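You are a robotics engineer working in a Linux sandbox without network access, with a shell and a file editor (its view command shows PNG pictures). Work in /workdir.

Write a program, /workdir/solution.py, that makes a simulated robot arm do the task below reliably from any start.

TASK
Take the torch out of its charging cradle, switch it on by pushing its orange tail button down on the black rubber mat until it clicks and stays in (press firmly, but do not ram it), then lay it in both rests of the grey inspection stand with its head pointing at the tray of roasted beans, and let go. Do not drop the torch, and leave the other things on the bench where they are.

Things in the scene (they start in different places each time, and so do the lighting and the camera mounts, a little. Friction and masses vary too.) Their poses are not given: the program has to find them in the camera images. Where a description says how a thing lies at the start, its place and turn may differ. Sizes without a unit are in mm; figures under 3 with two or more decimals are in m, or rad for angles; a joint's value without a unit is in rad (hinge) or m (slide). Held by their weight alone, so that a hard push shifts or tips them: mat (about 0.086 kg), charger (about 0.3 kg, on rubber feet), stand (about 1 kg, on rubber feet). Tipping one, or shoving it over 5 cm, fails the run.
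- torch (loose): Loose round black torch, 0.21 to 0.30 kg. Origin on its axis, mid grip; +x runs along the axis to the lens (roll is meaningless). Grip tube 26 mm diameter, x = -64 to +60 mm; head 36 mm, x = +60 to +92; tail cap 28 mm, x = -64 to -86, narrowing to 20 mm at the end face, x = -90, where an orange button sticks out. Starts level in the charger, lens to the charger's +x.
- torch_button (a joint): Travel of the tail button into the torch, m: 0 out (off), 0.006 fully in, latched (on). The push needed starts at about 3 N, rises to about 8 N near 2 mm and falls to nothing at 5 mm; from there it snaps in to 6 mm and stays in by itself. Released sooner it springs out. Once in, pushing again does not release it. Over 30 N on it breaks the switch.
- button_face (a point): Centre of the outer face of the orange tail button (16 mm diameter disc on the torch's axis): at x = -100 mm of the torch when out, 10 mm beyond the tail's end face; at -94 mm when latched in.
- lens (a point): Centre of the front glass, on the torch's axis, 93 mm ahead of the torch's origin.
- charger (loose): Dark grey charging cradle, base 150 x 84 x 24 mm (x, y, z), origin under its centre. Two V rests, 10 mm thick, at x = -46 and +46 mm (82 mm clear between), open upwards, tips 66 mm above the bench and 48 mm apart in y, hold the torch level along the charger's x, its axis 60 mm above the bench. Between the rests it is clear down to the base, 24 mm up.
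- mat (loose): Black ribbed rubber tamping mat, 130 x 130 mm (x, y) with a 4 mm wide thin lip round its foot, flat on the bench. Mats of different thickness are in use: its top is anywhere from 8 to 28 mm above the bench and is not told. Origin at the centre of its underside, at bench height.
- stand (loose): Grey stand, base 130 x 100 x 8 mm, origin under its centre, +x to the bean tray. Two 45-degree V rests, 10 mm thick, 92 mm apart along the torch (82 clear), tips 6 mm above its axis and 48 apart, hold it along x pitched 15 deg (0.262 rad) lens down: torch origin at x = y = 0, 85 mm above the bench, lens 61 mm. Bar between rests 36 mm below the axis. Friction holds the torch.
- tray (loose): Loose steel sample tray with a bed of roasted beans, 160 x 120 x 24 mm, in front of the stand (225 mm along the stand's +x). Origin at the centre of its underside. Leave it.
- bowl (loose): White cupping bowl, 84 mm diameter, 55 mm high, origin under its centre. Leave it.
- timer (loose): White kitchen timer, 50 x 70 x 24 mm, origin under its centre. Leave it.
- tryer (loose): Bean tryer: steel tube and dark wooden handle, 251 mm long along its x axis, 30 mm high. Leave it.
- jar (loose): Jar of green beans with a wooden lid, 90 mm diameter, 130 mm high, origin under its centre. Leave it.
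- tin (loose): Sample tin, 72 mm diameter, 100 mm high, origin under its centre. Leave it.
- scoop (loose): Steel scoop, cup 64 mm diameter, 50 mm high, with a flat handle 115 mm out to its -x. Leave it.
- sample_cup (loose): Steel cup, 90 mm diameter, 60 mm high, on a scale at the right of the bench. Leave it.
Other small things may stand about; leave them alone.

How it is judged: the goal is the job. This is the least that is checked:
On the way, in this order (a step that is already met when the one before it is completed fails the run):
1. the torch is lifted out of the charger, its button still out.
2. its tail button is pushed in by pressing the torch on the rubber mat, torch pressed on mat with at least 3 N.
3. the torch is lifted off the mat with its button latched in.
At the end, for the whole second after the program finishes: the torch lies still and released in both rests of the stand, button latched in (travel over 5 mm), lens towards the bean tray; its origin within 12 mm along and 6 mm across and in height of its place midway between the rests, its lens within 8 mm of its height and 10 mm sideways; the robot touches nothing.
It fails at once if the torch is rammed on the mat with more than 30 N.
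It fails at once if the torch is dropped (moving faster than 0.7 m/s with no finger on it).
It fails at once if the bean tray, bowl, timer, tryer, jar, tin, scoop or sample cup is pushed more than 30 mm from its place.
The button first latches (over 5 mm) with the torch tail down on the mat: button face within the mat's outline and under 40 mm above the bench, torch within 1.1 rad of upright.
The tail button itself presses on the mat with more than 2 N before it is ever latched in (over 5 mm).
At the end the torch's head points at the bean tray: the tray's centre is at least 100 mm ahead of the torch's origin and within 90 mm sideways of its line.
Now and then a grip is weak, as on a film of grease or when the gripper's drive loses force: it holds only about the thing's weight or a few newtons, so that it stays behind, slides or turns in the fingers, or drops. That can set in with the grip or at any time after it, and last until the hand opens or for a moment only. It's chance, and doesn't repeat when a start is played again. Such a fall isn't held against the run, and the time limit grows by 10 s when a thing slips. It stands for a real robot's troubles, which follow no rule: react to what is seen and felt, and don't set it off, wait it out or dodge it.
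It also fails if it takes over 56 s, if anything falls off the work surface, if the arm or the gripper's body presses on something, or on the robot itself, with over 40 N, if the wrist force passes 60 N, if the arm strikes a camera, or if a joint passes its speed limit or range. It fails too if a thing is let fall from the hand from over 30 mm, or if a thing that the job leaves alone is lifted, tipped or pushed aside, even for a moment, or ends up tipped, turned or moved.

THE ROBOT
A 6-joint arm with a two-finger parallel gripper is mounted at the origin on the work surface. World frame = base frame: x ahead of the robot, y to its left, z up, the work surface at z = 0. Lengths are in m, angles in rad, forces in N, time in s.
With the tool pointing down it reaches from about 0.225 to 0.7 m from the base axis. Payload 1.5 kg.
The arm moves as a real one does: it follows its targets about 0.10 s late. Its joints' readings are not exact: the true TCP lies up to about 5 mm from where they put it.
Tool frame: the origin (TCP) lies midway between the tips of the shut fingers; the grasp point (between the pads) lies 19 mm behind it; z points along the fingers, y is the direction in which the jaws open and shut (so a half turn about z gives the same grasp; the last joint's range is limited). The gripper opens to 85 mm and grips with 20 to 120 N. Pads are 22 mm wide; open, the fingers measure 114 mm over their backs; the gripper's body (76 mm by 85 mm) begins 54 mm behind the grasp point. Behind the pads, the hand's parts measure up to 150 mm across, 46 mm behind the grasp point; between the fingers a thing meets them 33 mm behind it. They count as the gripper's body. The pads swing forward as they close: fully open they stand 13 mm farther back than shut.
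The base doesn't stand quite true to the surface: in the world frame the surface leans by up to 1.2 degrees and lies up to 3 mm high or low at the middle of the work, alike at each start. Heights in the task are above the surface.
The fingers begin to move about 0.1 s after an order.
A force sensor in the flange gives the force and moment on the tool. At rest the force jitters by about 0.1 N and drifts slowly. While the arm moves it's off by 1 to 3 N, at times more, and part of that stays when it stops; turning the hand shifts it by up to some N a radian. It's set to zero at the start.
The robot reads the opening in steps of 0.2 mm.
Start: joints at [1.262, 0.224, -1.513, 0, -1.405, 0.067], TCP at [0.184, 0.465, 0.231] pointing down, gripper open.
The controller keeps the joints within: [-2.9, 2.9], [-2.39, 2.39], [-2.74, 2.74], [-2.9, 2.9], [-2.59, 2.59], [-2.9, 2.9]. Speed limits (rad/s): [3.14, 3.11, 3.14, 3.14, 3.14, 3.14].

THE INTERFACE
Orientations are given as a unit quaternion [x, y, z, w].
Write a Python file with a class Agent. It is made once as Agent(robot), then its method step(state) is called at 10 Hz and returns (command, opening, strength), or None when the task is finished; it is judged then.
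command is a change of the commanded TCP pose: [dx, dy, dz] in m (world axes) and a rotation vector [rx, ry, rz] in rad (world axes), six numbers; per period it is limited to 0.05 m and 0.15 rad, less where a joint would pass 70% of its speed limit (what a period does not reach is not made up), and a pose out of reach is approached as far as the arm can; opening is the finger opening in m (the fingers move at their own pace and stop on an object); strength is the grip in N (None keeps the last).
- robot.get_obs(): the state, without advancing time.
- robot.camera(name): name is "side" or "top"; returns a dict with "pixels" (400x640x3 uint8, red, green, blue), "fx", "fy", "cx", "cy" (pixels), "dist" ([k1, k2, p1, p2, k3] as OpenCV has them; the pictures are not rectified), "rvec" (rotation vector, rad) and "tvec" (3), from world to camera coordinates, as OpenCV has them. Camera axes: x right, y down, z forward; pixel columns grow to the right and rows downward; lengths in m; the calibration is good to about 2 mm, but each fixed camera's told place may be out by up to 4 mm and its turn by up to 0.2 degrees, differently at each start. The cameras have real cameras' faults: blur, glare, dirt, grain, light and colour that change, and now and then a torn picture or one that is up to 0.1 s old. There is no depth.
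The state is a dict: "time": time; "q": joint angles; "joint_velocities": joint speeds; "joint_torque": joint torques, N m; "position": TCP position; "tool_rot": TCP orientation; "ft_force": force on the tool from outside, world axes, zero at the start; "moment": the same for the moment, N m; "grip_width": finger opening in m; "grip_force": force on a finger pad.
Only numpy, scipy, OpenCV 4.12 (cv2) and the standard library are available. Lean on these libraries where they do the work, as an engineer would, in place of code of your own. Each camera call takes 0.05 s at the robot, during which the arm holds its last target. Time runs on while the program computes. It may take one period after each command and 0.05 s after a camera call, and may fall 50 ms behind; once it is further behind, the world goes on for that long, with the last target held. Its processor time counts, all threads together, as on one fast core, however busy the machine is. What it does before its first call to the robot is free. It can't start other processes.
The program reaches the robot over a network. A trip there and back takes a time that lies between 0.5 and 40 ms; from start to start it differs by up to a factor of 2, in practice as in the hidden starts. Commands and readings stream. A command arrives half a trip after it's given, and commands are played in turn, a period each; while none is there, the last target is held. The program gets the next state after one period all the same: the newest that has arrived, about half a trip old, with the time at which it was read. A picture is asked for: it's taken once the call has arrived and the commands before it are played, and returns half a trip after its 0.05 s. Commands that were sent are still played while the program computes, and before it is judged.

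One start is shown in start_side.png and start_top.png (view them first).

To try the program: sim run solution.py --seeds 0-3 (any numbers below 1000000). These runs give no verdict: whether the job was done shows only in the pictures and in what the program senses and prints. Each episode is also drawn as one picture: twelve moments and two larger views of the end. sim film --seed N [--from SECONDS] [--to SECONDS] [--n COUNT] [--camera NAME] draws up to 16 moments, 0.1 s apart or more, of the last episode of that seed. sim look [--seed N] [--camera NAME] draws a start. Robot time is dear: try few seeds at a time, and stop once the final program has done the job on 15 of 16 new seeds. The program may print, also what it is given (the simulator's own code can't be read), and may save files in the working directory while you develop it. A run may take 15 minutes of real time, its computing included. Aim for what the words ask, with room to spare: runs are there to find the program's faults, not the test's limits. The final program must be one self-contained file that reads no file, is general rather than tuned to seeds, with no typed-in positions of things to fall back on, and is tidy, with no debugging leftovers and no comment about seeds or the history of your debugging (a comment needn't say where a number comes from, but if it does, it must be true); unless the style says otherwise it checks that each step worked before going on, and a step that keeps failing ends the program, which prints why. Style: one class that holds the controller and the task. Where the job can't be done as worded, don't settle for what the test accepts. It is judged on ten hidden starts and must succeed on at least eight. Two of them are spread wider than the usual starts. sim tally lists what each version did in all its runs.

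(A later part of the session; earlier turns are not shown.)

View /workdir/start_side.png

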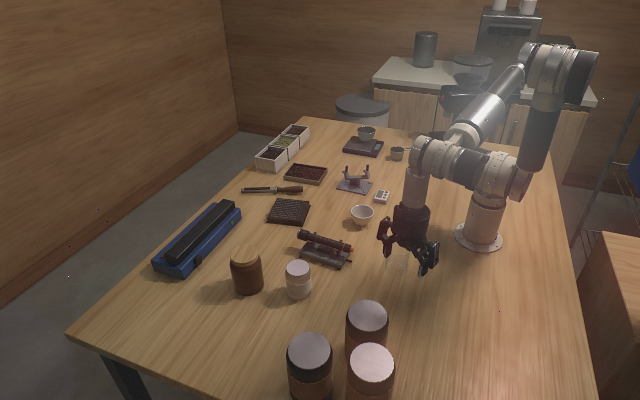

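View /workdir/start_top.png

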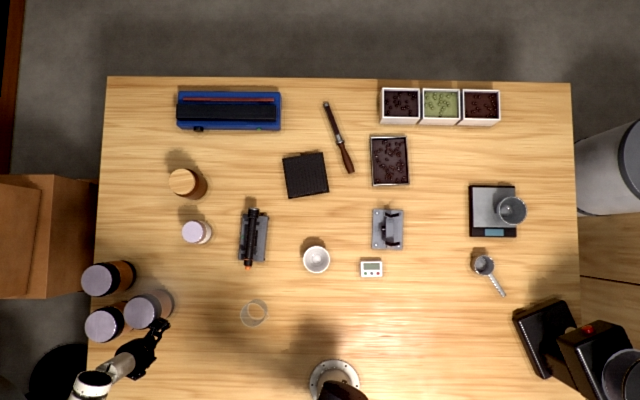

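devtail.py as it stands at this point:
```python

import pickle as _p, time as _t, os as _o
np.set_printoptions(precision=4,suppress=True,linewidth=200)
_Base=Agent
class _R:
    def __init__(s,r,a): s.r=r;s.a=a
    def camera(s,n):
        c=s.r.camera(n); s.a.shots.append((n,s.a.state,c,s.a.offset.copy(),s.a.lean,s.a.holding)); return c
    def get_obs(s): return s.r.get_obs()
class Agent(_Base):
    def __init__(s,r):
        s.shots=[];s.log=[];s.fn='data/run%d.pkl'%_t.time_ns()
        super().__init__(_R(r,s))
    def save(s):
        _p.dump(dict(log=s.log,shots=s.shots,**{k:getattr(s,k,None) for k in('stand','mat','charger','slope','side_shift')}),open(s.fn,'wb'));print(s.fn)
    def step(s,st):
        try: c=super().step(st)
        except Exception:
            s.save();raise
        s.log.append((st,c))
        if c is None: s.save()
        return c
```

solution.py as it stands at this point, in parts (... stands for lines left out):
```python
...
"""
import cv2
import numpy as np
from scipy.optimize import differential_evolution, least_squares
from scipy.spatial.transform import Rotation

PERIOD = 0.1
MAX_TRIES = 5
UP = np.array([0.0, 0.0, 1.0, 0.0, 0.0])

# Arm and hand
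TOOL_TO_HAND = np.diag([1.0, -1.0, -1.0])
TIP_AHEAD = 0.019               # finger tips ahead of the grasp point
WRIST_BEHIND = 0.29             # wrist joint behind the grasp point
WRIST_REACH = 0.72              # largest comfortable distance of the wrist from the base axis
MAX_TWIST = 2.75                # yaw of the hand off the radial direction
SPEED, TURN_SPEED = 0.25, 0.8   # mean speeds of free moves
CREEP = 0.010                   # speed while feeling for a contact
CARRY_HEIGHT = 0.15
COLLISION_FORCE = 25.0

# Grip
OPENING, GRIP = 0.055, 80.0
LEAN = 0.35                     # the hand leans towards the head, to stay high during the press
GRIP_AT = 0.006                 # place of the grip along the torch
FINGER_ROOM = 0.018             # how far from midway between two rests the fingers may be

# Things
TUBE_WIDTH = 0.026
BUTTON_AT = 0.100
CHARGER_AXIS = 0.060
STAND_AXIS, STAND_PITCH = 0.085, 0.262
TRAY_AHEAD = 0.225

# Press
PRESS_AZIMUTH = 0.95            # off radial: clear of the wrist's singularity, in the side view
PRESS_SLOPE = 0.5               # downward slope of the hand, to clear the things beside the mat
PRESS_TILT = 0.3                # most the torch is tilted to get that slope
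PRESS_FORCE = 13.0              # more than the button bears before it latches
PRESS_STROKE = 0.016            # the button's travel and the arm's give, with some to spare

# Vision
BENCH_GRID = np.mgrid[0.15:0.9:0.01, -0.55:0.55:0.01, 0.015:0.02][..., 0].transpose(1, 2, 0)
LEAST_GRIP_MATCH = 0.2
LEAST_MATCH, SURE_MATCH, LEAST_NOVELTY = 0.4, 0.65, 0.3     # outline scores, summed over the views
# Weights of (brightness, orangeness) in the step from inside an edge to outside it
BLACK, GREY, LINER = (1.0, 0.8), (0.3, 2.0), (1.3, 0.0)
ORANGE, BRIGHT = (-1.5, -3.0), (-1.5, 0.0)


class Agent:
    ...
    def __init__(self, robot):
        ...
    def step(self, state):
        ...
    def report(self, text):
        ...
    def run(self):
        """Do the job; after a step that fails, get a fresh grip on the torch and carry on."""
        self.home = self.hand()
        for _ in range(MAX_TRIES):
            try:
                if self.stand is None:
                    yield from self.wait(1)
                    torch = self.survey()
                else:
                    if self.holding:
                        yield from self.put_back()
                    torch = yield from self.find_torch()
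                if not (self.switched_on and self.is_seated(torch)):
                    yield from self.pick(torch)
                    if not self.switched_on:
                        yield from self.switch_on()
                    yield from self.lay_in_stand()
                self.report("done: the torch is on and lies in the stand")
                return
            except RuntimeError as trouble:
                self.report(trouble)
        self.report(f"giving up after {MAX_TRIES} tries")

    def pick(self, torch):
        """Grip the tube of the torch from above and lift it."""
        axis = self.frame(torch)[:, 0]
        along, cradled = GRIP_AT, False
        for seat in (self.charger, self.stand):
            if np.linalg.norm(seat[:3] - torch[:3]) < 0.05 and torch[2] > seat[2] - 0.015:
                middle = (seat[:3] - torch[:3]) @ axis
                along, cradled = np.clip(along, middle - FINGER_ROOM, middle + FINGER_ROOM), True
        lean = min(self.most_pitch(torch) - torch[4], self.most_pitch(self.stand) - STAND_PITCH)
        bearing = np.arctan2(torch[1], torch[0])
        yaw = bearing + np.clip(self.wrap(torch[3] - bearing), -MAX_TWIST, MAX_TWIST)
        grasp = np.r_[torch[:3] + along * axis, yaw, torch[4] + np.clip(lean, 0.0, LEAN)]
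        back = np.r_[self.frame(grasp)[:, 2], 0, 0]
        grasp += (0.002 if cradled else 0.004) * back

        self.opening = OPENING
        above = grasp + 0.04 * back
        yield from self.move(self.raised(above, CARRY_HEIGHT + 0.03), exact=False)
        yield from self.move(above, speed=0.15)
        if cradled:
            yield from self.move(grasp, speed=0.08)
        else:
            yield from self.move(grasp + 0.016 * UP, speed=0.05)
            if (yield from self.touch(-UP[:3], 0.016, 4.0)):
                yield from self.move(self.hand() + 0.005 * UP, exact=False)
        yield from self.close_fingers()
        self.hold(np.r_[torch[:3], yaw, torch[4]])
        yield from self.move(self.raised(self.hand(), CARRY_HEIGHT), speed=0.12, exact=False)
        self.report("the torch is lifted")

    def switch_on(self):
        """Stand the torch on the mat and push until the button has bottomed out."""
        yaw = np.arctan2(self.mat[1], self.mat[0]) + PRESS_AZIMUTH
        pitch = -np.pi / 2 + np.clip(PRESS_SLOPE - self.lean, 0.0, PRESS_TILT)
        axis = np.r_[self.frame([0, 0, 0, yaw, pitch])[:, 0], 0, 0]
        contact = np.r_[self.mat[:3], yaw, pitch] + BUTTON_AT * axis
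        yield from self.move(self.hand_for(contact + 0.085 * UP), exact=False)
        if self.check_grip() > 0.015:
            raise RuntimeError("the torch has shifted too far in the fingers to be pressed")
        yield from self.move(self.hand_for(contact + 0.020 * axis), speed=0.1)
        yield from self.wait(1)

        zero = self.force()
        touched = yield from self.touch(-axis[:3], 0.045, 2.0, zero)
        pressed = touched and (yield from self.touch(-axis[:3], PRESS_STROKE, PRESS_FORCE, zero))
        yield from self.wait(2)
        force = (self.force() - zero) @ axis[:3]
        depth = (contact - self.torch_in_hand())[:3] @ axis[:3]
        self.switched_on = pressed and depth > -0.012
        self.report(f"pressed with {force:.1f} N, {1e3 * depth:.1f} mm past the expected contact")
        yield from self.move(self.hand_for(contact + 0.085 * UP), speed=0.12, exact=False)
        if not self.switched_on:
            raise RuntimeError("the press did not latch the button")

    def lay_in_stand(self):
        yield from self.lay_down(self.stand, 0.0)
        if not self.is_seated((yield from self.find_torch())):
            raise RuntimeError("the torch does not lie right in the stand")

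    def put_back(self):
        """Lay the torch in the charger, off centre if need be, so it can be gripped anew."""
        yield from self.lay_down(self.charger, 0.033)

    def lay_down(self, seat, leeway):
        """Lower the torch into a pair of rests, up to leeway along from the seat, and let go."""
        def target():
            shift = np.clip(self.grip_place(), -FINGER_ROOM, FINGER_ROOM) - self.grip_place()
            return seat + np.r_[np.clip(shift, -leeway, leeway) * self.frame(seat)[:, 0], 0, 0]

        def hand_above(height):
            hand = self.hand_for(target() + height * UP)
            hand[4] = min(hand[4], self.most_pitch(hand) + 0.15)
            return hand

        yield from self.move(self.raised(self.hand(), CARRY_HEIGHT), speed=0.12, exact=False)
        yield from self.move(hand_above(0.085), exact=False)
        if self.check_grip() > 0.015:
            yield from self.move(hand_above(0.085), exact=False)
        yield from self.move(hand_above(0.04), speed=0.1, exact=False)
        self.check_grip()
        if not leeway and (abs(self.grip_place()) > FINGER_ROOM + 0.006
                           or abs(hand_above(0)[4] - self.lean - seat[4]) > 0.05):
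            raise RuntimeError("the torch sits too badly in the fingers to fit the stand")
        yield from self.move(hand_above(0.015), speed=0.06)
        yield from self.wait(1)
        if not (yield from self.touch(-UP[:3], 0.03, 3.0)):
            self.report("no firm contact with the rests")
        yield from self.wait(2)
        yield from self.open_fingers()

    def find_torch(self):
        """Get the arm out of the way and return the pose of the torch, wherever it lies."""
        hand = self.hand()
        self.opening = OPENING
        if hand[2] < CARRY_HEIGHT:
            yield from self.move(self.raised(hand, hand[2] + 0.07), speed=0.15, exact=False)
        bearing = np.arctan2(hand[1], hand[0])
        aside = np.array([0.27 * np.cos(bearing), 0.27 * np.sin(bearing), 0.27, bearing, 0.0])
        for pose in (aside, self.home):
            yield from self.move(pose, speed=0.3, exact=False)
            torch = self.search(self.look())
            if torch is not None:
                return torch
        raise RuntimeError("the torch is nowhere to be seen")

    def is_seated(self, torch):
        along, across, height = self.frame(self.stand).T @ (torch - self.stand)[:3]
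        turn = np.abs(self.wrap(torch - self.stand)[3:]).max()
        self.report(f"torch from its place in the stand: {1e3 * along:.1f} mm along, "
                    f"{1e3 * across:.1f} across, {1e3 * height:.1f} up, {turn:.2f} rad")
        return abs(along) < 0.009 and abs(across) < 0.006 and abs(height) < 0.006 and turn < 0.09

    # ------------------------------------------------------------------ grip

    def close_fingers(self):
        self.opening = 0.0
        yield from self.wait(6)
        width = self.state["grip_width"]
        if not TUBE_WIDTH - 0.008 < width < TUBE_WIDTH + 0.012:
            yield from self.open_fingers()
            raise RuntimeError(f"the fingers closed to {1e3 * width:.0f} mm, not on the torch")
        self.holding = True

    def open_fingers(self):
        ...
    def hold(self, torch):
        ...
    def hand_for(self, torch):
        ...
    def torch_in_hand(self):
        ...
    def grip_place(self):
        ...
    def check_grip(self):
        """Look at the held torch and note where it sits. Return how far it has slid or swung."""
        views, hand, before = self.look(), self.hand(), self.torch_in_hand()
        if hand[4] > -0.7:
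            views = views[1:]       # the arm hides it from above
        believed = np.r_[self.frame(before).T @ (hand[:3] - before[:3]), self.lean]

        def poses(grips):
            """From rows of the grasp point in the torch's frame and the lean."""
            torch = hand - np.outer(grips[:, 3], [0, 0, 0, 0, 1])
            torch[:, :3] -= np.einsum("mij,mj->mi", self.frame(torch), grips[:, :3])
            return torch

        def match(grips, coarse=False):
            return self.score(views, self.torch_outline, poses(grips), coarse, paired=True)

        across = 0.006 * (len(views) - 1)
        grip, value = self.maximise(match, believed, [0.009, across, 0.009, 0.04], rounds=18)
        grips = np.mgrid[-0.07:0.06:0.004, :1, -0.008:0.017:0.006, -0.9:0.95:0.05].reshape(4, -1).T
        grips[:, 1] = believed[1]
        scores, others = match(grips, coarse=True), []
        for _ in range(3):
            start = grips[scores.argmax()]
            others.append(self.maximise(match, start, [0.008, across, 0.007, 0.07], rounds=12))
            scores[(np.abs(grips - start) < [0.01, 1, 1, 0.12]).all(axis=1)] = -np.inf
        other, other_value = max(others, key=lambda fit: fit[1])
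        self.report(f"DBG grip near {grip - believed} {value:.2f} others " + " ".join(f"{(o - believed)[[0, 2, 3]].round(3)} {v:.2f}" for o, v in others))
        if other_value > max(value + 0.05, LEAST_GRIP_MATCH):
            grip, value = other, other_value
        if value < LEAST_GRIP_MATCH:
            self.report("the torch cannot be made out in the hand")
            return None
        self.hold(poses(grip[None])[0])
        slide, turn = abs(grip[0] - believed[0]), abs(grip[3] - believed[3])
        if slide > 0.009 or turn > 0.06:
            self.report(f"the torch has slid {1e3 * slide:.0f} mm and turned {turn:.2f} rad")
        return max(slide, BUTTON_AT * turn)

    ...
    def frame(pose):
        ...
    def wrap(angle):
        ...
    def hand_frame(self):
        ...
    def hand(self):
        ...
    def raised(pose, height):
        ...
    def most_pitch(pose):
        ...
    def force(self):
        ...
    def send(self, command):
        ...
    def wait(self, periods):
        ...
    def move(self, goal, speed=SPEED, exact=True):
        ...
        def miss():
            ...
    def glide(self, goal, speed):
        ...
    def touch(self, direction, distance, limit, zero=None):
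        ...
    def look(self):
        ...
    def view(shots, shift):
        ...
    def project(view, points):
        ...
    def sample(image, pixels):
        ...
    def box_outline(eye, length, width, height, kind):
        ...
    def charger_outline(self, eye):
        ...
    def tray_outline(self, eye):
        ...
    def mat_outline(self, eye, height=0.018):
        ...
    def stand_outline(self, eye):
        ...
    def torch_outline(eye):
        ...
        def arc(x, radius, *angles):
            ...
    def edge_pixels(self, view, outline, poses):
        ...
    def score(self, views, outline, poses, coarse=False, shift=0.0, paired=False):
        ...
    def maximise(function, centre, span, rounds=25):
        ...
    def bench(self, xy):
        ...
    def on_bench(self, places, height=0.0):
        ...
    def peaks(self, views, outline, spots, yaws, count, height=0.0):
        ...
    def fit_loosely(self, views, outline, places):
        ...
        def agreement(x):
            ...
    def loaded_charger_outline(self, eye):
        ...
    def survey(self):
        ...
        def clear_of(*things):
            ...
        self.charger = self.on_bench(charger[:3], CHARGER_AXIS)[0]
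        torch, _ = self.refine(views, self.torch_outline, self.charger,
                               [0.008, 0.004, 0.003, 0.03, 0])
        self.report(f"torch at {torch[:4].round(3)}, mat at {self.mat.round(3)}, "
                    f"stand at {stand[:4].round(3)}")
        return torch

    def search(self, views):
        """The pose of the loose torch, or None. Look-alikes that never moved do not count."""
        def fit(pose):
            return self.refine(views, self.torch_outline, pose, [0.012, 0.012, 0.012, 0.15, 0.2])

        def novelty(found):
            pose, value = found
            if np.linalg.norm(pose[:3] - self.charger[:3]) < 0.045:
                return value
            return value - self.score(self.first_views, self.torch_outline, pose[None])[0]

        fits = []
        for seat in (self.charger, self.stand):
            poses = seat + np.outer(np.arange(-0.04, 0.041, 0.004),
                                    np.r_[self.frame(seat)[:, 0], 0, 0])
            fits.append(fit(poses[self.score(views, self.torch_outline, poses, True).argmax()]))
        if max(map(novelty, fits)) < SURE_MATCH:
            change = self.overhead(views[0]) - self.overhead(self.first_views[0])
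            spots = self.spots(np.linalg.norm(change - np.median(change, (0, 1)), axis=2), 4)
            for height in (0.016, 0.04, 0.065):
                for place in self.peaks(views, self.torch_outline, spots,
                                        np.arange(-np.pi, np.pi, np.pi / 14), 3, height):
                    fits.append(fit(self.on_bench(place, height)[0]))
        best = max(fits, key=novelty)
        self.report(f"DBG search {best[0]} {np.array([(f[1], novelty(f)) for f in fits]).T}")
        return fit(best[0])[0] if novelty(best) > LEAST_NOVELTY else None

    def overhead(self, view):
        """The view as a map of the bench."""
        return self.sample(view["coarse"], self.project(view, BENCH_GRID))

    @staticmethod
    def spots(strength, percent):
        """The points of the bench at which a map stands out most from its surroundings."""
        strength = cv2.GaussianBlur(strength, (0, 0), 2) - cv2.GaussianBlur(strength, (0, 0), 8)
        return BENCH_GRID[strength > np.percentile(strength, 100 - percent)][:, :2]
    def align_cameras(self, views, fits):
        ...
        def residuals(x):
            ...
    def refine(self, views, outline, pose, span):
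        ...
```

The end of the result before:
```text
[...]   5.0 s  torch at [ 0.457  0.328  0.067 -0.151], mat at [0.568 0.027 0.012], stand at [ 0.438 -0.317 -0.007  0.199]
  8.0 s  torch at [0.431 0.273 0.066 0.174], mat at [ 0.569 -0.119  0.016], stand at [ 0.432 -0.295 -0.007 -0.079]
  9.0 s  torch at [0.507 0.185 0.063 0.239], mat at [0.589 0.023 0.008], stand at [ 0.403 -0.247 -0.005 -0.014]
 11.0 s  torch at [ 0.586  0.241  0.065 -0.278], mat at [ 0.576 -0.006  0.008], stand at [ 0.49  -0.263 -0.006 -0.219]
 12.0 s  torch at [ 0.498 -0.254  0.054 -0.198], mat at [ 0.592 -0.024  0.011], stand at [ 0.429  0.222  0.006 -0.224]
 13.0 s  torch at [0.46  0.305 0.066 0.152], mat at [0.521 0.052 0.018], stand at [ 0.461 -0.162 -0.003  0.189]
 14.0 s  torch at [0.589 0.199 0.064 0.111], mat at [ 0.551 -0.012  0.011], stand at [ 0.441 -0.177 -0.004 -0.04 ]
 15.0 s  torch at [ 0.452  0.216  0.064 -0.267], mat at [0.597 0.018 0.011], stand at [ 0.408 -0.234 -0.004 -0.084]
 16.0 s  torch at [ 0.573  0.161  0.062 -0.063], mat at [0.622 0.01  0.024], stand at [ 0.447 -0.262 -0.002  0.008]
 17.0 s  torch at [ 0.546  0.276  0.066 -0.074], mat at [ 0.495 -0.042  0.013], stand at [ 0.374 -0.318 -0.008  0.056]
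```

```bash
cd /workdir; cat > edit.py <<'E'
s=open('solution.py').read()
def between(a,b,new):
    global s
    i=s.index(a);j=s.index(b,i) if b else len(s)
    s=s[:i]+new+s[j:]
def rep(a,b):
    global s
    assert a in s,a
    s=s.replace(a,b)
rep("[0.009, across, 0.009, 0.04], rounds=18","[0.012, across, 0.010, 0.0], rounds=18")
rep("LEAST_GRIP_MATCH = 0.2","LEAST_GRIP_MATCH = 0.18")
rep("max(value + 0.05, LEAST","max(value + 0.07, LEAST")
rep("slide > 0.009 or turn > 0.06","slide > 0.012 or turn > 0.05")
rep("for _ in range(MAX_TRIES):","for attempt in range(MAX_TRIES):")
rep("yield from self.switch_on()","yield from self.switch_on(may_be_on=attempt > 0)")
rep("def switch_on(self):","def switch_on(self, may_be_on):")
between("        if self.check_grip() > 0.015:\n            raise","    def lay_in_stand",'''        slip = self.check_grip()
        if slip is not None and slip > 0.02:
            raise RuntimeError("the torch has shifted too far in the fingers to be pressed")
        gap = 0.065 if slip is None else 0.018
        yield from self.move(self.hand_for(contact + gap * axis), speed=0.1)
        yield from self.wait(1)

        zero = self.force()
        touched = yield from self.touch(-axis[:3], gap + 0.025, 2.0, zero)
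        start = self.hand()
        pressed = touched and (yield from self.touch(-axis[:3], PRESS_STROKE, PRESS_FORCE, zero))
        yield from self.wait(2)
        force, travel = (self.force() - zero) @ axis[:3], (start - self.hand()) @ axis
        self.switched_on = pressed and (may_be_on or travel > 0.003)
        self.report(f"pressed with {force:.1f} N over {1e3 * travel:.1f} mm DBG {(contact - self.torch_in_hand()) @ axis:.4f}")
        yield from self.move(self.hand_for(contact + 0.085 * UP), speed=0.12, exact=False)
        if not self.switched_on:
            raise RuntimeError("the press did not latch the button")

''')
rep("if self.check_grip() > 0.015:","if (self.check_grip() or 0.0) > 0.015:")
open('solution.py','w').write(s)
E
python3 edit.py
python3 - <<'E'
s=open('/workdir/devtail.py').read()
s=s.replace("open(s.fn,'wb'));print(s.fn)","open(s.fn,'wb'))").replace("        if c is None: s.save()","        if len(s.log)==1: print(s.fn)\n        if c is None or len(s.log)%40==0: s.save()")
open('/workdir/devtail.py','w').write(s)
E
cat solution.py devtail.py > dev.py; sim run dev.py --seeds 4-7;  sim run dev.py --seeds 2
```

```text
seed 4: ran (27.24 s, 1.61 s of it while the program computed)
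  peaks (forces smoothed over 0.04 s; joint_speed as a share of its limit): {'wrist_N': 16.49, 'joint_speed': 0.68}
  printed:
    data/run1799216564787592711.pkl
      0.1 s  torch at [ 0.485  0.193  0.063 -0.245], mat at [ 0.604 -0.047  0.016], stand at [ 0.432 -0.183 -0.002 -0.192]
      6.7 s  the torch is lifted
      9.3 s  DBG grip near [ 0.006   0.0009 -0.0049  0.    ] 0.36 others [ 0.007 -0.005 -0.004] 0.36 [0.011 0.018 0.29 ] 0.30 [-0.001  0.     0.056] 0.26
     13.3 s  pressed with 19.7 N over 6.6 mm DBG 0.0016
     17.2 s  DBG grip near [-0.0069  0.      0.0073  0.    ] 0.21 others [-0.008  0.006  0.033] 0.18 [-0.007  0.008 -0.015] 0.21 [ 0.025  0.012 -0.048] 0.16
     18.5 s  DBG grip near [0.0008 0.     0.0006 0.    ] 0.27 others [ 0.001  0.    -0.01 ] 0.27 [ 0.001 -0.007  0.081] 0.21 [ 0.002  0.003 -0.08 ] 0.21
     24.9 s  DBG search [ 0.4313 -0.1827  0.08   -0.188   0.262 ] [[0.1934 0.6571 0.3518 0.351  0.2913 0.4914 0.28   0.3163 0.5654 0.46   0.3777]
     [0.1934 0.5656 0.0564 0.0806 0.0791 0.4536 0.0459 0.1754 0.4975 0.4018 0.1413]]
     24.9 s  torch from its place in the stand: -0.9 mm along, 0.2 across, -2.9 up, 0.00 rad
     24.9 s  done: the torch is on and lies in the stand
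seed 5: ran (25.78 s, 0.96 s of it while the program computed)
  peaks (forces smoothed over 0.04 s; joint_speed as a share of its limit): {'wrist_N': 16.44, 'joint_speed': 0.68}
  printed:
    data/run1799216564699881494.pkl
      0.1 s  torch at [ 0.457  0.328  0.067 -0.152], mat at [0.567 0.027 0.012], stand at [ 0.438 -0.317 -0.007  0.199]
      6.5 s  the torch is lifted
      9.1 s  DBG grip near [ 0.0094  0.0027 -0.0035  0.    ] 0.36 others [ 0.011 -0.004 -0.021] 0.38 [-0.028 -0.008  0.053] 0.14 [-0.    -0.001  0.043] 0.25
     13.1 s  pressed with 19.3 N over 6.8 mm DBG 0.0031
     16.9 s  DBG grip near [-0.0047  0.      0.005   0.    ] 0.32 others [-0.005  0.005  0.01 ] 0.32 [-0.006  0.017 -0.155] 0.27 [-0.007 -0.007  0.204] 0.23
     18.1 s  DBG grip near [-0.0008  0.     -0.0015  0.    ] 0.23 others [-0.003 -0.012  0.225] 0.21 [-0.029 -0.014  0.31 ] 0.12 [-0.001 -0.004  0.032] 0.22
     24.1 s  DBG search [ 0.4393 -0.3167  0.0823  0.2242  0.2006] [[0.1967 0.777 ]
     [0.1967 0.6671]]
     24.1 s  torch from its place in the stand: 0.0 mm along, 0.2 across, 3.9 up, 0.06 rad
     24.1 s  done: the torch is on and lies in the stand
seed 6: ran (25.85 s, 0.93 s of it while the program computed)
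  peaks (forces smoothed over 0.04 s; joint_speed as a share of its limit): {'wrist_N': 13.92, 'joint_speed': 0.68}
  printed:
    data/run1799216564767309175.pkl
      0.1 s  torch at [ 0.576  0.221  0.064 -0.071], mat at [0.601 0.044 0.022], stand at [ 0.549 -0.243 -0.004 -0.097]
      6.7 s  the torch is lifted
      9.1 s  DBG grip near [ 0.0072 -0.0002 -0.0042  0.    ] 0.46 others [ 0.007 -0.004 -0.004] 0.46 [-0.    -0.005  0.045] 0.20 [ 0.046  0.01  -0.189] 0.21
     13.1 s  pressed with 14.4 N over 7.1 mm DBG 0.0020
     16.9 s  DBG grip near [-0.0048  0.      0.0044  0.    ] 0.29 others [-0.005  0.004  0.001] 0.29 [-0.006  0.011  0.09 ] 0.17 [-0.007  0.005  0.003] 0.25
     18.1 s  DBG grip near [ 0.0002  0.     -0.0015  0.    ] 0.27 others [ 0.    -0.002  0.008] 0.27 [-0.002  0.007  0.132] 0.22 [ 0.001 -0.003 -0.032] 0.23
     24.1 s  DBG search [ 0.5502 -0.2425  0.0778 -0.0934  0.2542] [[0.2284 0.7525]
     [0.2284 0.7293]]
     24.1 s  torch from its place in the stand: 1.4 mm along, 0.6 across, -2.6 up, 0.01 rad
     24.1 s  done: the torch is on and lies in the stand
seed 7: ran (26.29 s, 0.93 s of it while the program computed)
  peaks (forces smoothed over 0.04 s; joint_speed as a share of its limit): {'wrist_N': 16.12, 'joint_speed': 0.68}
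  printed:
    data/run1799216564957799829.pkl
      0.1 s  torch at [0.51  0.278 0.065 0.03 ], mat at [ 0.587 -0.025  0.02 ], stand at [ 0.392 -0.314 -0.006  0.05 ]
      6.2 s  the torch is lifted
      8.6 s  DBG grip near [ 0.0088  0.0032 -0.0063  0.    ] 0.45 others [ 0.009 -0.007 -0.014] 0.44 [ 0.009 -0.007 -0.008] 0.45 [-0.001 -0.003  0.001] 0.32
     13.3 s  pressed with 19.0 N over 6.7 mm DBG 0.0042
     17.1 s  DBG grip near [-0.0045  0.      0.0061  0.    ] 0.34 others [-0.004  0.006  0.001] 0.34 [-0.03   0.004  0.027] 0.22 [-0.006  0.005  0.034] 0.32
     18.4 s  DBG grip near [-0.0011  0.     -0.0021  0.    ] 0.29 others [-0.001  0.008 -0.13 ] 0.30 [-0.002 -0.002  0.015] 0.30 [-0.029  0.005 -0.136] 0.18
     24.5 s  DBG search [ 0.3928 -0.3153  0.0764  0.068   0.2637] [[0.227  0.8049]
     [0.227  0.7026]]
     24.5 s  torch from its place in the stand: 1.3 mm along, -1.6 across, -2.5 up, 0.02 rad
     24.5 s  done: the torch is on and lies in the stand
seed 4 drawn, picture: /workdir/pics/film_24_4.png
seed 5 drawn, picture: /workdir/pics/film_24_5.png
seed 6 drawn, picture: /workdir/pics/film_24_6.png
seed 7 drawn, picture: /workdir/pics/film_24_7.png
4 run
seed 2: ran (26.65 s, 0.88 s of it while the program computed)
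  peaks (forces smoothed over 0.04 s; joint_speed as a share of its limit): {'wrist_N': 14.89, 'joint_speed': 0.63}
  printed:
    data/run1799216634207996561.pkl
      0.1 s  torch at [ 0.534  0.224  0.064 -0.252], mat at [0.688 0.064 0.015], stand at [ 0.512 -0.203 -0.005 -0.251]
      6.6 s  the torch is lifted
      9.3 s  DBG grip near [ 0.009   0.0034 -0.0034  0.    ] 0.48 others [ 0.008 -0.003  0.008] 0.48 [ 0.01  -0.006 -0.051] 0.38 [ 0.053  0.01  -1.236] 0.29
     13.3 s  pressed with 17.6 N over 6.5 mm DBG 0.0015
     17.4 s  DBG grip near [-0.0103  0.      0.0058  0.    ] 0.18 others [0.012 0.018 0.349] 0.12 [-0.002  0.013  0.224] 0.10 [-0.01   0.006 -0.005] 0.18
     18.6 s  DBG grip near [ 0.0008  0.     -0.0035  0.    ] 0.16 others [ 0.001 -0.003 -0.018] 0.17 [-0.001  0.001  0.019] 0.16 [-0.063 -0.014 -1.229] 0.09
     18.6 s  the torch cannot be made out in the hand
     24.9 s  DBG search [ 0.511  -0.2043  0.0774 -0.2672  0.2589] [[0.2108 0.7514]
     [0.2108 0.7236]]
     24.9 s  torch from its place in the stand: -0.2 mm along, -0.8 across, -3.0 up, 0.01 rad
     24.9 s  done: the torch is on and lies in the stand
seed 2 drawn, picture: /workdir/pics/film_25_2.png
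1 run
```

```bash
cd /workdir; python3 sh.py -1 -4; cp pics/m.png pics/m2.png;  python3 sh.py -5 -3
```

View /workdir/pics/m2.png

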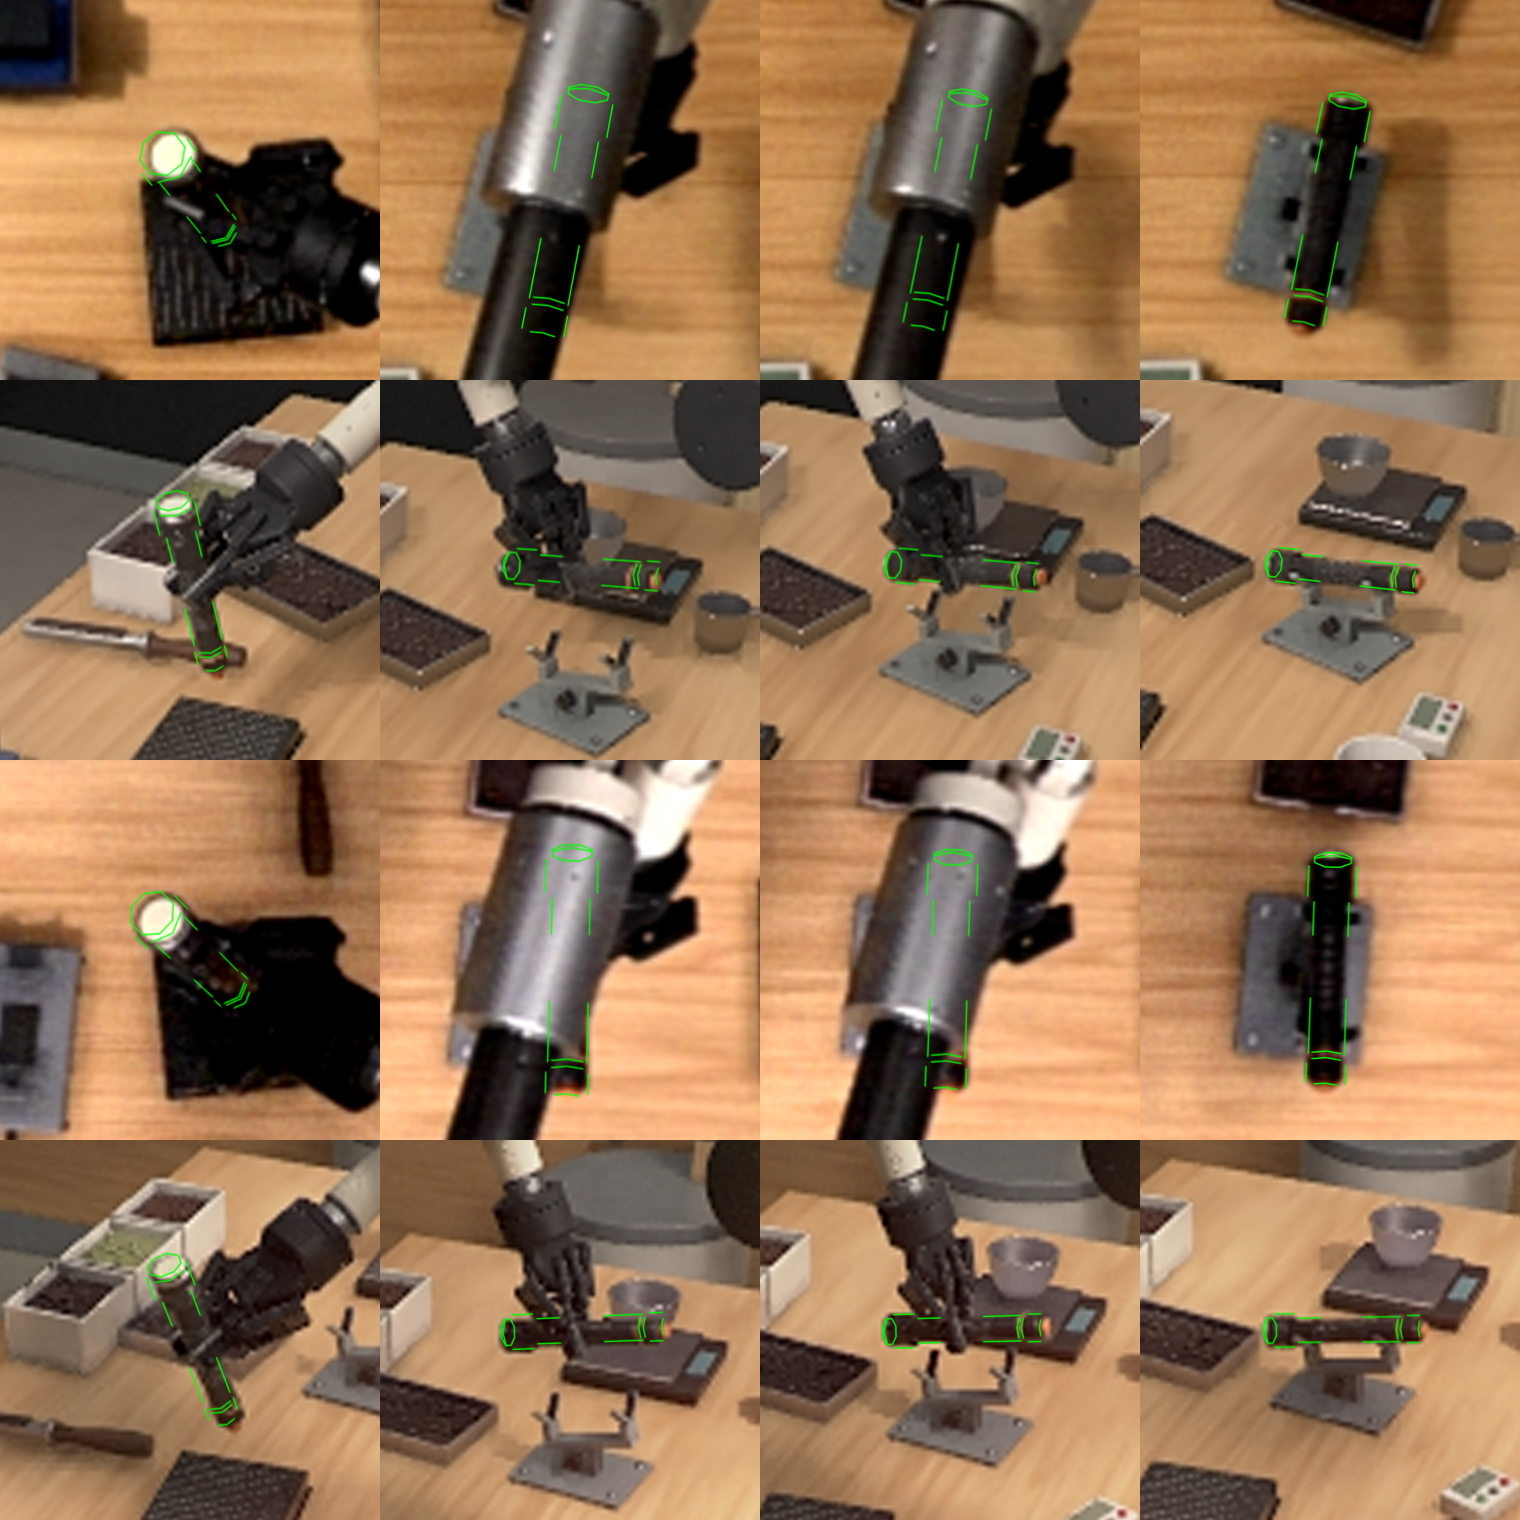

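```bash
cd /workdir; cat > edit.py <<'E'
s=open('solution.py').read()
def between(a,b,new):
    global s
    i=s.index(a);j=s.index(b,i) if b else len(s)
    s=s[:i]+new+s[j:]
def rep(a,b):
    global s
    assert a in s,a
    s=s.replace(a,b)
rep("MAX_TRIES = 5\n","MAX_TRIES = 5\nLAST_TRY_AT = 54.0              # a slip adds time, but not enough for a try begun later\n")
rep('''                self.report(trouble)
        self.report(f"giving up after {MAX_TRIES} tries")''','''                self.report(trouble)
                if attempt == MAX_TRIES - 1 or self.state["time"] > LAST_TRY_AT:
                    self.report(f"giving up after {attempt + 1} tries: {trouble}")
                    return''')
rep('''        self.report("the torch is lifted")''','''        if self.state["grip_force"] < WEAK_GRIP:
            raise RuntimeError("the grip has gone weak")
        self.report("the torch is lifted")''')
rep("OPENING, GRIP = 0.055, 80.0","OPENING, GRIP, WEAK_GRIP = 0.055, 80.0, 15.0")
rep('''not on the torch")
''','''not on the torch")
''')
between("        yield from self.move(self.hand_for(contact + 0.085 * UP), exact=False)\n        slip","    def lay_in_stand",'''        grip = self.offset, self.lean
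        yield from self.move(self.hand_for(contact + 0.085 * UP), exact=False)
        slip_before = self.check_grip()
        if slip_before is not None and slip_before > 0.02:
            raise RuntimeError("the torch has shifted too far in the fingers to be pressed")
        gap = 0.065 if slip_before is None else 0.018
        yield from self.move(self.hand_for(contact + gap * axis), speed=0.1)
        yield from self.wait(1)

        zero = self.force()
        touched = yield from self.touch(-axis[:3], gap + 0.025, 2.0, zero)
        start = self.hand()
        pressed = touched and (yield from self.touch(-axis[:3], PRESS_STROKE, PRESS_FORCE, zero))
        yield from self.wait(2)
        force, travel = (self.force() - zero) @ axis[:3], (start - self.hand()) @ axis
        self.switched_on = pressed and (may_be_on or travel > 0.003)
        self.report(f"pressed with {force:.1f} N over {1e3 * travel:.1f} mm DBG {(contact - self.torch_in_hand()) @ axis:.4f}")

        yield from self.move(self.hand_for(contact + 0.085 * UP), speed=0.12, exact=False)
        slip_after = self.check_grip()
        if (slip_before or 0.0) < 0.013 and (slip_after or 0.0) < 0.005:
            self.offset, self.lean = grip       # what was seen is the arm's error in this posture
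        if not self.switched_on:
            raise RuntimeError("the press did not latch the button")

''')
between("    def lay_in_stand","    def is_seated",'''    def lay_in_stand(self):
        """Lay the torch in the stand, let go only if it is down in the rests, and check it."""
        self.check_finger_room()
        gap = yield from self.bring_over(self.stand, leeway=0.0)
        self.check_finger_room()
        height = yield from self.lower(self.stand, gap, leeway=0.0)
        if abs(height) > 0.012:
            raise RuntimeError(f"the torch stopped {1e3 * height:.0f} mm above its place")
        yield from self.open_fingers()
        if not self.is_seated((yield from self.find_torch())):
            raise RuntimeError("the torch does not lie right in the stand")

    def check_finger_room(self):
        if (abs(self.grip_place()) > FINGER_ROOM + 0.006
                or self.lean + STAND_PITCH > self.most_pitch(self.stand) + 0.3):
            raise RuntimeError("the torch sits too badly in the fingers to fit the stand")

    def put_back(self):
        """Lay the torch in the charger, off centre if need be, so it can be gripped anew."""
        gap = yield from self.bring_over(self.charger, CHARGER_LEEWAY)
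        yield from self.lower(self.charger, gap, CHARGER_LEEWAY)
        yield from self.open_fingers()

    def hand_over(self, seat, height, leeway):
        """The hand's pose with the torch over a seat, shifted to keep the fingers off the rests."""
        shift = np.clip(self.grip_place(), -FINGER_ROOM, FINGER_ROOM) - self.grip_place()
        shift = np.clip(shift, -leeway, leeway) * np.r_[self.frame(seat)[:, 0], 0, 0]
        hand = self.hand_for(seat + shift + height * UP)
        hand[4] = min(hand[4], self.most_pitch(hand) + 0.3)
        return hand

    def bring_over(self, seat, leeway):
        """Carry the torch to just over a seat; return the height from which to feel for it."""
        yield from self.move(self.raised(self.hand(), CARRY_HEIGHT), speed=0.12, exact=False)
        yield from self.move(self.hand_over(seat, 0.085, leeway), exact=False)
        if (self.check_grip() or 0.0) > 0.015:
            yield from self.move(self.hand_over(seat, 0.085, leeway), exact=False)
        yield from self.move(self.hand_over(seat, 0.04, leeway), speed=0.1, exact=False)
        slip = self.check_grip()
        return 0.016 if slip is not None and slip < 0.015 else 0.04

    def lower(self, seat, gap, leeway):
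        """Lower the torch until the rests carry it; return its height above the seat."""
        yield from self.move(self.hand_over(seat, gap, leeway), speed=0.06)
        yield from self.wait(1)
        yield from self.touch(-UP[:3], gap + 0.016, 3.0)
        yield from self.wait(2)
        self.report(f"DBG lowered {self.torch_in_hand() - seat}")
        return self.torch_in_hand()[2] - seat[2]

    def find_torch(self):
        """Get the arm out of the way and return the pose of the torch, wherever it lies."""
        self.opening = OPENING
        hand = self.raised(self.hand(), CARRY_HEIGHT + 0.01)
        yield from self.move(hand, speed=0.15, exact=False)
        bearing = np.arctan2(hand[1], hand[0])
        aside = np.array([0.27 * np.cos(bearing), 0.27 * np.sin(bearing), 0.27, bearing, 0.0])
        for pose, least in ((aside, SURE_MATCH), (self.home, LEAST_NOVELTY)):
            yield from self.move(pose, speed=0.3, exact=False)
            torch, novelty = self.search(self.look())
            if novelty > least:
                return torch
        raise RuntimeError("the torch is nowhere to be seen")

''')
rep("CHARGER_AXIS = 0.060\n","CHARGER_AXIS = 0.060\nCHARGER_LEEWAY = 0.033          # the torch still lies safely this far off centre\n")
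rep("0.4, 0.65, 0.3 ","0.4, 0.45, 0.25")
between("    def search(self, views):","    def overhead",'''    def search(self, views):
        """The likeliest pose of the loose torch and its score, less what never moved scores."""
        def fit(pose):
            pose, value = self.refine(views, self.torch_outline, pose,
                                      [0.012, 0.012, 0.012, 0.15, 0.2])
            if np.linalg.norm(pose[:3] - self.charger[:3]) > 0.045:
                value -= self.score(self.first_views, self.torch_outline, pose[None])[0]
            return pose, value

        fits = []
        for seat in (self.charger, self.stand):
            poses = seat + np.outer(np.arange(-0.04, 0.041, 0.001),
                                    np.r_[self.frame(seat)[:, 0], 0, 0])
            seated = poses[self.score(views, self.torch_outline, poses).argmax()]
            seated, value = self.refine(views, self.torch_outline, seated,
                                        [0.003, 0.003, 0.003, 0.03, 0.03])
            free, novelty = fit(seated)
            better = self.score(views, self.torch_outline, free[None])[0] > value + 0.06
            fits.append((free if better else seated, novelty))
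        if max(novelty for _, novelty in fits) < SURE_MATCH + 0.1:
            change = self.overhead(views[0]) - self.overhead(self.first_views[0])
            spots = self.spots(np.linalg.norm(change - np.median(change, (0, 1)), axis=2), 4)
            for height in (0.016, 0.04, 0.065):
                for place in self.peaks(views, self.torch_outline, spots,
                                        np.arange(-np.pi, np.pi, np.pi / 14), 3, height):
                    fits.append(fit(self.on_bench(place, height)[0]))
            fits.append(fit(max(fits, key=lambda found: found[1])[0]))
        self.report(f"DBG search {max(fits, key=lambda found: found[1])[0]} {np.array([f[1] for f in fits])}")
        return max(fits, key=lambda found: found[1])

''')
open('solution.py','w').write(s)
E
python3 edit.py
cat > inj.py <<'E'

_B2=Agent
class Agent(_B2):
    done=False
    def loosen(s,w,n):
        s.done=True;print('INJECT loosen',s.state['time'])
        s.opening=w
        for _ in range(n): yield np.zeros(6)
        s.opening=0.
        for _ in range(3): yield np.zeros(6)
    def switch_on(s,may_be_on):
        if MODE[0] in('bench','mat') and not s.done:
            s.done=True
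            p=np.r_[MODE[1],MODE[2],0.016+s.bench(np.array(MODE[1:3])),MODE[3],0] if MODE[0]=='bench' else np.r_[s.mat+[0,0,.016],MODE[3],0]
            yield from s.move(s.hand_for(p+.15*UP),exact=False)
            yield from s.move(s.hand_for(p+.022*UP),speed=.12)
            yield from s.touch(-UP[:3],.025,3)
            yield from s.open_fingers()
            print('INJECT put',s.torch_in_hand())
            raise RuntimeError('injected')
        yield from super().switch_on(may_be_on)
    def check_grip(s):
        return super().check_grip()
    def move(s,goal,speed=SPEED,exact=True):
        yield from super().move(goal,speed,exact)
        if s.done or not s.holding: return
        up=s.hand()[4]<-.8 and s.hand()[2]>.17
        if MODE[0]=='slide' and up and s.switched_on==MODE[1]: yield from s.loosen(.028,3)
E
mk(){ (cat solution.py devtail.py; echo "MODE=$1"; cat inj.py) > $2; }
mk "('slide',False)" d1.py; mk "('slide',True)" d2.py; mk "('mat',0,0,1.9)" d3.py; mk "('bench',.27,.04,-2.4)" d4.py
sim run d1.py --seeds 8; sim run d2.py --seeds 12; sim run d3.py --seeds 13; sim run d4.py --seeds 14
```

```text
seed 8: ran (45.58 s, 1.68 s of it while the program computed)
  peaks (forces smoothed over 0.04 s; joint_speed as a share of its limit): {'wrist_N': 16.57, 'joint_speed': 0.68}
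  printed:
    data/run1799216817481071069.pkl
      0.1 s  torch at [0.431 0.273 0.066 0.172], mat at [ 0.569 -0.119  0.016], stand at [ 0.432 -0.295 -0.006 -0.076]
      6.1 s  the torch is lifted
    INJECT loosen 8.9167
      9.5 s  DBG grip near [ 0.0028 -0.0052 -0.0047  0.    ] 0.14 others [ 0.049  0.    -0.017] 0.36 [ 0.049  0.001 -0.038] 0.37 [ 0.044  0.002 -0.013] 0.28
      9.5 s  the torch has slid 49 mm and turned 0.04 rad
      9.5 s  the torch has shifted too far in the fingers to be pressed
     12.9 s  DBG grip near [-0.0066  0.      0.0098  0.    ] 0.33 others [-0.006  0.006  0.032] 0.33 [-0.007  0.013 -0.043] 0.30 [-0.007 -0.004  0.123] 0.24
     14.1 s  DBG grip near [0.0001 0.     0.0002 0.    ] 0.31 others [-0.     0.002 -0.02 ] 0.32 [-0.     0.003 -0.042] 0.29 [-0.002 -0.022  0.184] 0.21
     16.6 s  DBG lowered [-0.0307 -0.0053  0.0078  0.0005  0.0008]
     19.5 s  DBG search [ 0.403   0.265   0.0668  0.1747 -0.081 ] [0.7718 0.0705]
     25.0 s  the torch is lifted
     27.8 s  DBG grip near [ 0.0061  0.0036 -0.0061  0.    ] 0.36 others [ 0.007 -0.007 -0.015] 0.37 [ 0.004 -0.004  0.032] 0.33 [-0.01   0.02   0.319] 0.26
     32.3 s  pressed with 19.6 N over 6.7 mm DBG 0.0052
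     33.4 s  DBG grip near [-0.0016 -0.0006  0.0001  0.    ] 0.38 others [-0.002 -0.    -0.002] 0.38 [-0.001 -0.001 -0.029] 0.36 [-0.009  0.011  0.132] 0.27
     36.6 s  DBG grip near [0.0027 0.     0.0002 0.    ] 0.32 others [ 0.003  0.    -0.007] 0.33 [ 0.002 -0.006  0.082] 0.26 [ 0.003  0.004 -0.079] 0.23
     37.9 s  DBG grip near [-0.0012  0.      0.0014  0.    ] 0.24 others [-0.001  0.    -0.033] 0.27 [-0.005  0.002 -0.02 ] 0.15 [-0.002  0.007 -0.13 ] 0.22
     40.7 s  DBG lowered [ 0.0003  0.0008  0.0044 -0.0002 -0.0009]
     43.7 s  DBG search [ 0.4326 -0.295   0.0762 -0.0718  0.271 ] [0.2221 0.6508]
     43.7 s  torch from its place in the stand: 1.4 mm along, -0.1 across, -2.4 up, 0.01 rad
     43.7 s  done: the torch is on and lies in the stand
seed 8 drawn, picture: /workdir/pics/film_26_8.png
1 run
seed 12: ran (45.98 s, 1.52 s of it while the program computed)
  peaks (forces smoothed over 0.04 s; joint_speed as a share of its limit): {'wrist_N': 16.67, 'joint_speed': 0.53}
  printed:
    data/run1799216931670002921.pkl
      0.1 s  torch at [ 0.498 -0.254  0.054 -0.199], mat at [ 0.592 -0.024  0.012], stand at [ 0.429  0.221  0.006 -0.216]
      8.5 s  the torch is lifted
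     11.1 s  DBG grip near [ 0.0013 -0.0014 -0.0014  0.    ] 0.44 others [-0.002  0.001 -0.014] 0.45 [ 0.001 -0.009  0.123] 0.34 [ 0.004 -0.002 -0.008] 0.42
     15.2 s  pressed with 18.5 N over 6.6 mm DBG 0.0035
    INJECT loosen 16.3083
     16.9 s  DBG grip near [ 0.012  -0.0053  0.0021  0.    ] 0.14 others [0.041 0.007 0.018] 0.47 [0.038 0.008 0.015] 0.44 [0.018 0.003 0.063] 0.25
     16.9 s  the torch has slid 41 mm and turned 0.02 rad
     16.9 s  the torch sits too badly in the fingers to fit the stand
     20.0 s  DBG grip near [0.0028 0.     0.0013 0.    ] 0.21 others [ 0.002 -0.003  0.056] 0.25 [ 0.002  0.013 -0.094] 0.15 [ 0.001 -0.022  0.206] 0.14
     21.2 s  DBG grip near [-0.0018  0.      0.0028  0.    ] 0.23 others [-0.002 -0.004  0.055] 0.22 [-0.001  0.004 -0.018] 0.23 [-0.001 -0.004  0.051] 0.21
     23.6 s  DBG lowered [-0.0307  0.0063  0.0096  0.     -0.0004]
     26.7 s  DBG search [ 0.4658 -0.25    0.0532 -0.2305 -0.03  ] [0.7084 0.007 ]
     26.7 s  torch from its place in the stand: 141.8 mm along, -452.5 across, -0.9 up, 0.29 rad
     32.5 s  the torch is lifted
     34.7 s  DBG grip near [-0.0061  0.      0.0036  0.    ] 0.22 others [-0.006  0.003  0.013] 0.23 [-0.008 -0.01   0.183] 0.20 [-0.012 -0.016  0.334] 0.17
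     36.0 s  DBG grip near [ 0.0005  0.     -0.0003  0.    ] 0.17 others [-0.    -0.008  0.133] 0.18 [-0.001 -0.004  0.072] 0.19 [-0.077  0.002  0.42 ] 0.10
     36.0 s  the torch cannot be made out in the hand
     41.1 s  DBG lowered [-0.      0.0004 -0.0036  0.0009  0.0014]
     44.2 s  DBG search [ 0.4286  0.2211  0.0894 -0.2254  0.2535] [0.2092 0.6418]
     44.2 s  torch from its place in the stand: -0.3 mm along, -0.4 across, -1.6 up, 0.01 rad
     44.2 s  done: the torch is on and lies in the stand
seed 12 drawn, picture: /workdir/pics/film_27_12.png
1 run
seed 13: ran (48.41 s, 2.69 s of it while the program computed)
  peaks (forces smoothed over 0.04 s; joint_speed as a share of its limit): {'wrist_N': 33.75, 'joint_speed': 0.51}
  printed:
    data/run1799217043660954810.pkl
      0.1 s  torch at [0.46  0.305 0.066 0.149], mat at [0.521 0.052 0.018], stand at [ 0.461 -0.163 -0.005  0.196]
      6.1 s  the torch is lifted
    INJECT put [0.5215 0.0509 0.0446 1.9008 0.0018]
     11.9 s  injected
     15.6 s  DBG search [ 0.2118  0.0367  0.0579 -1.4986 -0.1554] [0.1796 0.0193 0.266  0.2757 0.1399 0.271  0.2899 0.2202 0.2636 0.3111 0.0147 0.3089]
     18.6 s  DBG search [ 0.5249  0.0488  0.0374  1.9033 -0.0486] [0.1894 0.0129 0.4485 0.0514 0.0761 0.6003 0.0182 0.2242 0.3906 0.046  0.0395 0.604 ]
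     27.6 s  the torch is lifted
     30.0 s  DBG grip near [ 0.005   0.0026 -0.0016  0.    ] 0.49 others [ 0.005 -0.002  0.001] 0.48 [-0.019 -0.004  0.023] 0.22 [-0.001  0.001  0.013] 0.31
     34.8 s  pressed with 18.9 N over 6.2 mm DBG 0.0029
     35.9 s  DBG grip near [-0.0013  0.0006 -0.      0.    ] 0.48 others [-0.002  0.     0.007] 0.48 [-0.001 -0.003 -0.04 ] 0.38 [-0.037 -0.003  0.037] 0.20
     39.1 s  DBG grip near [-0.0046  0.     -0.0054  0.    ] 0.20 others [-0.006 -0.004  0.057] 0.26 [-0.005 -0.014 -0.096] 0.18 [-0.042  0.005  0.349] 0.13
     40.4 s  DBG grip near [-0.0018  0.      0.0059  0.    ] 0.35 others [-0.002  0.006  0.019] 0.36 [-0.002  0.006 -0.035] 0.30 [ 0.025 -0.019 -0.576] 0.15
     43.6 s  DBG lowered [-0.0001  0.0007 -0.0005 -0.0008 -0.0003]
     46.6 s  DBG search [ 0.4617 -0.1643  0.0793  0.2252  0.254 ] [0.1809 0.7561]
     46.6 s  torch from its place in the stand: 0.2 mm along, -1.4 across, -1.1 up, 0.03 rad
     46.6 s  done: the torch is on and lies in the stand
seed 13 drawn, picture: /workdir/pics/film_28_13.png
1 run
seed 14: stopped at 11.22 s: the force at the wrist passed 60 N (11.22 s, 0.44 s of it while the program computed)
  peaks (forces smoothed over 0.04 s; joint_speed as a share of its limit): {'wrist_N': 66.67, 'joint_speed': 0.33}
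  printed:
    data/run1799217161542175069.pkl
      0.1 s  torch at [0.589 0.199 0.064 0.112], mat at [ 0.551 -0.012  0.01 ], stand at [ 0.441 -0.177 -0.004 -0.039]
      6.6 s  the torch is lifted
seed 14 drawn, picture: /workdir/pics/film_29_14.png
1 run
```

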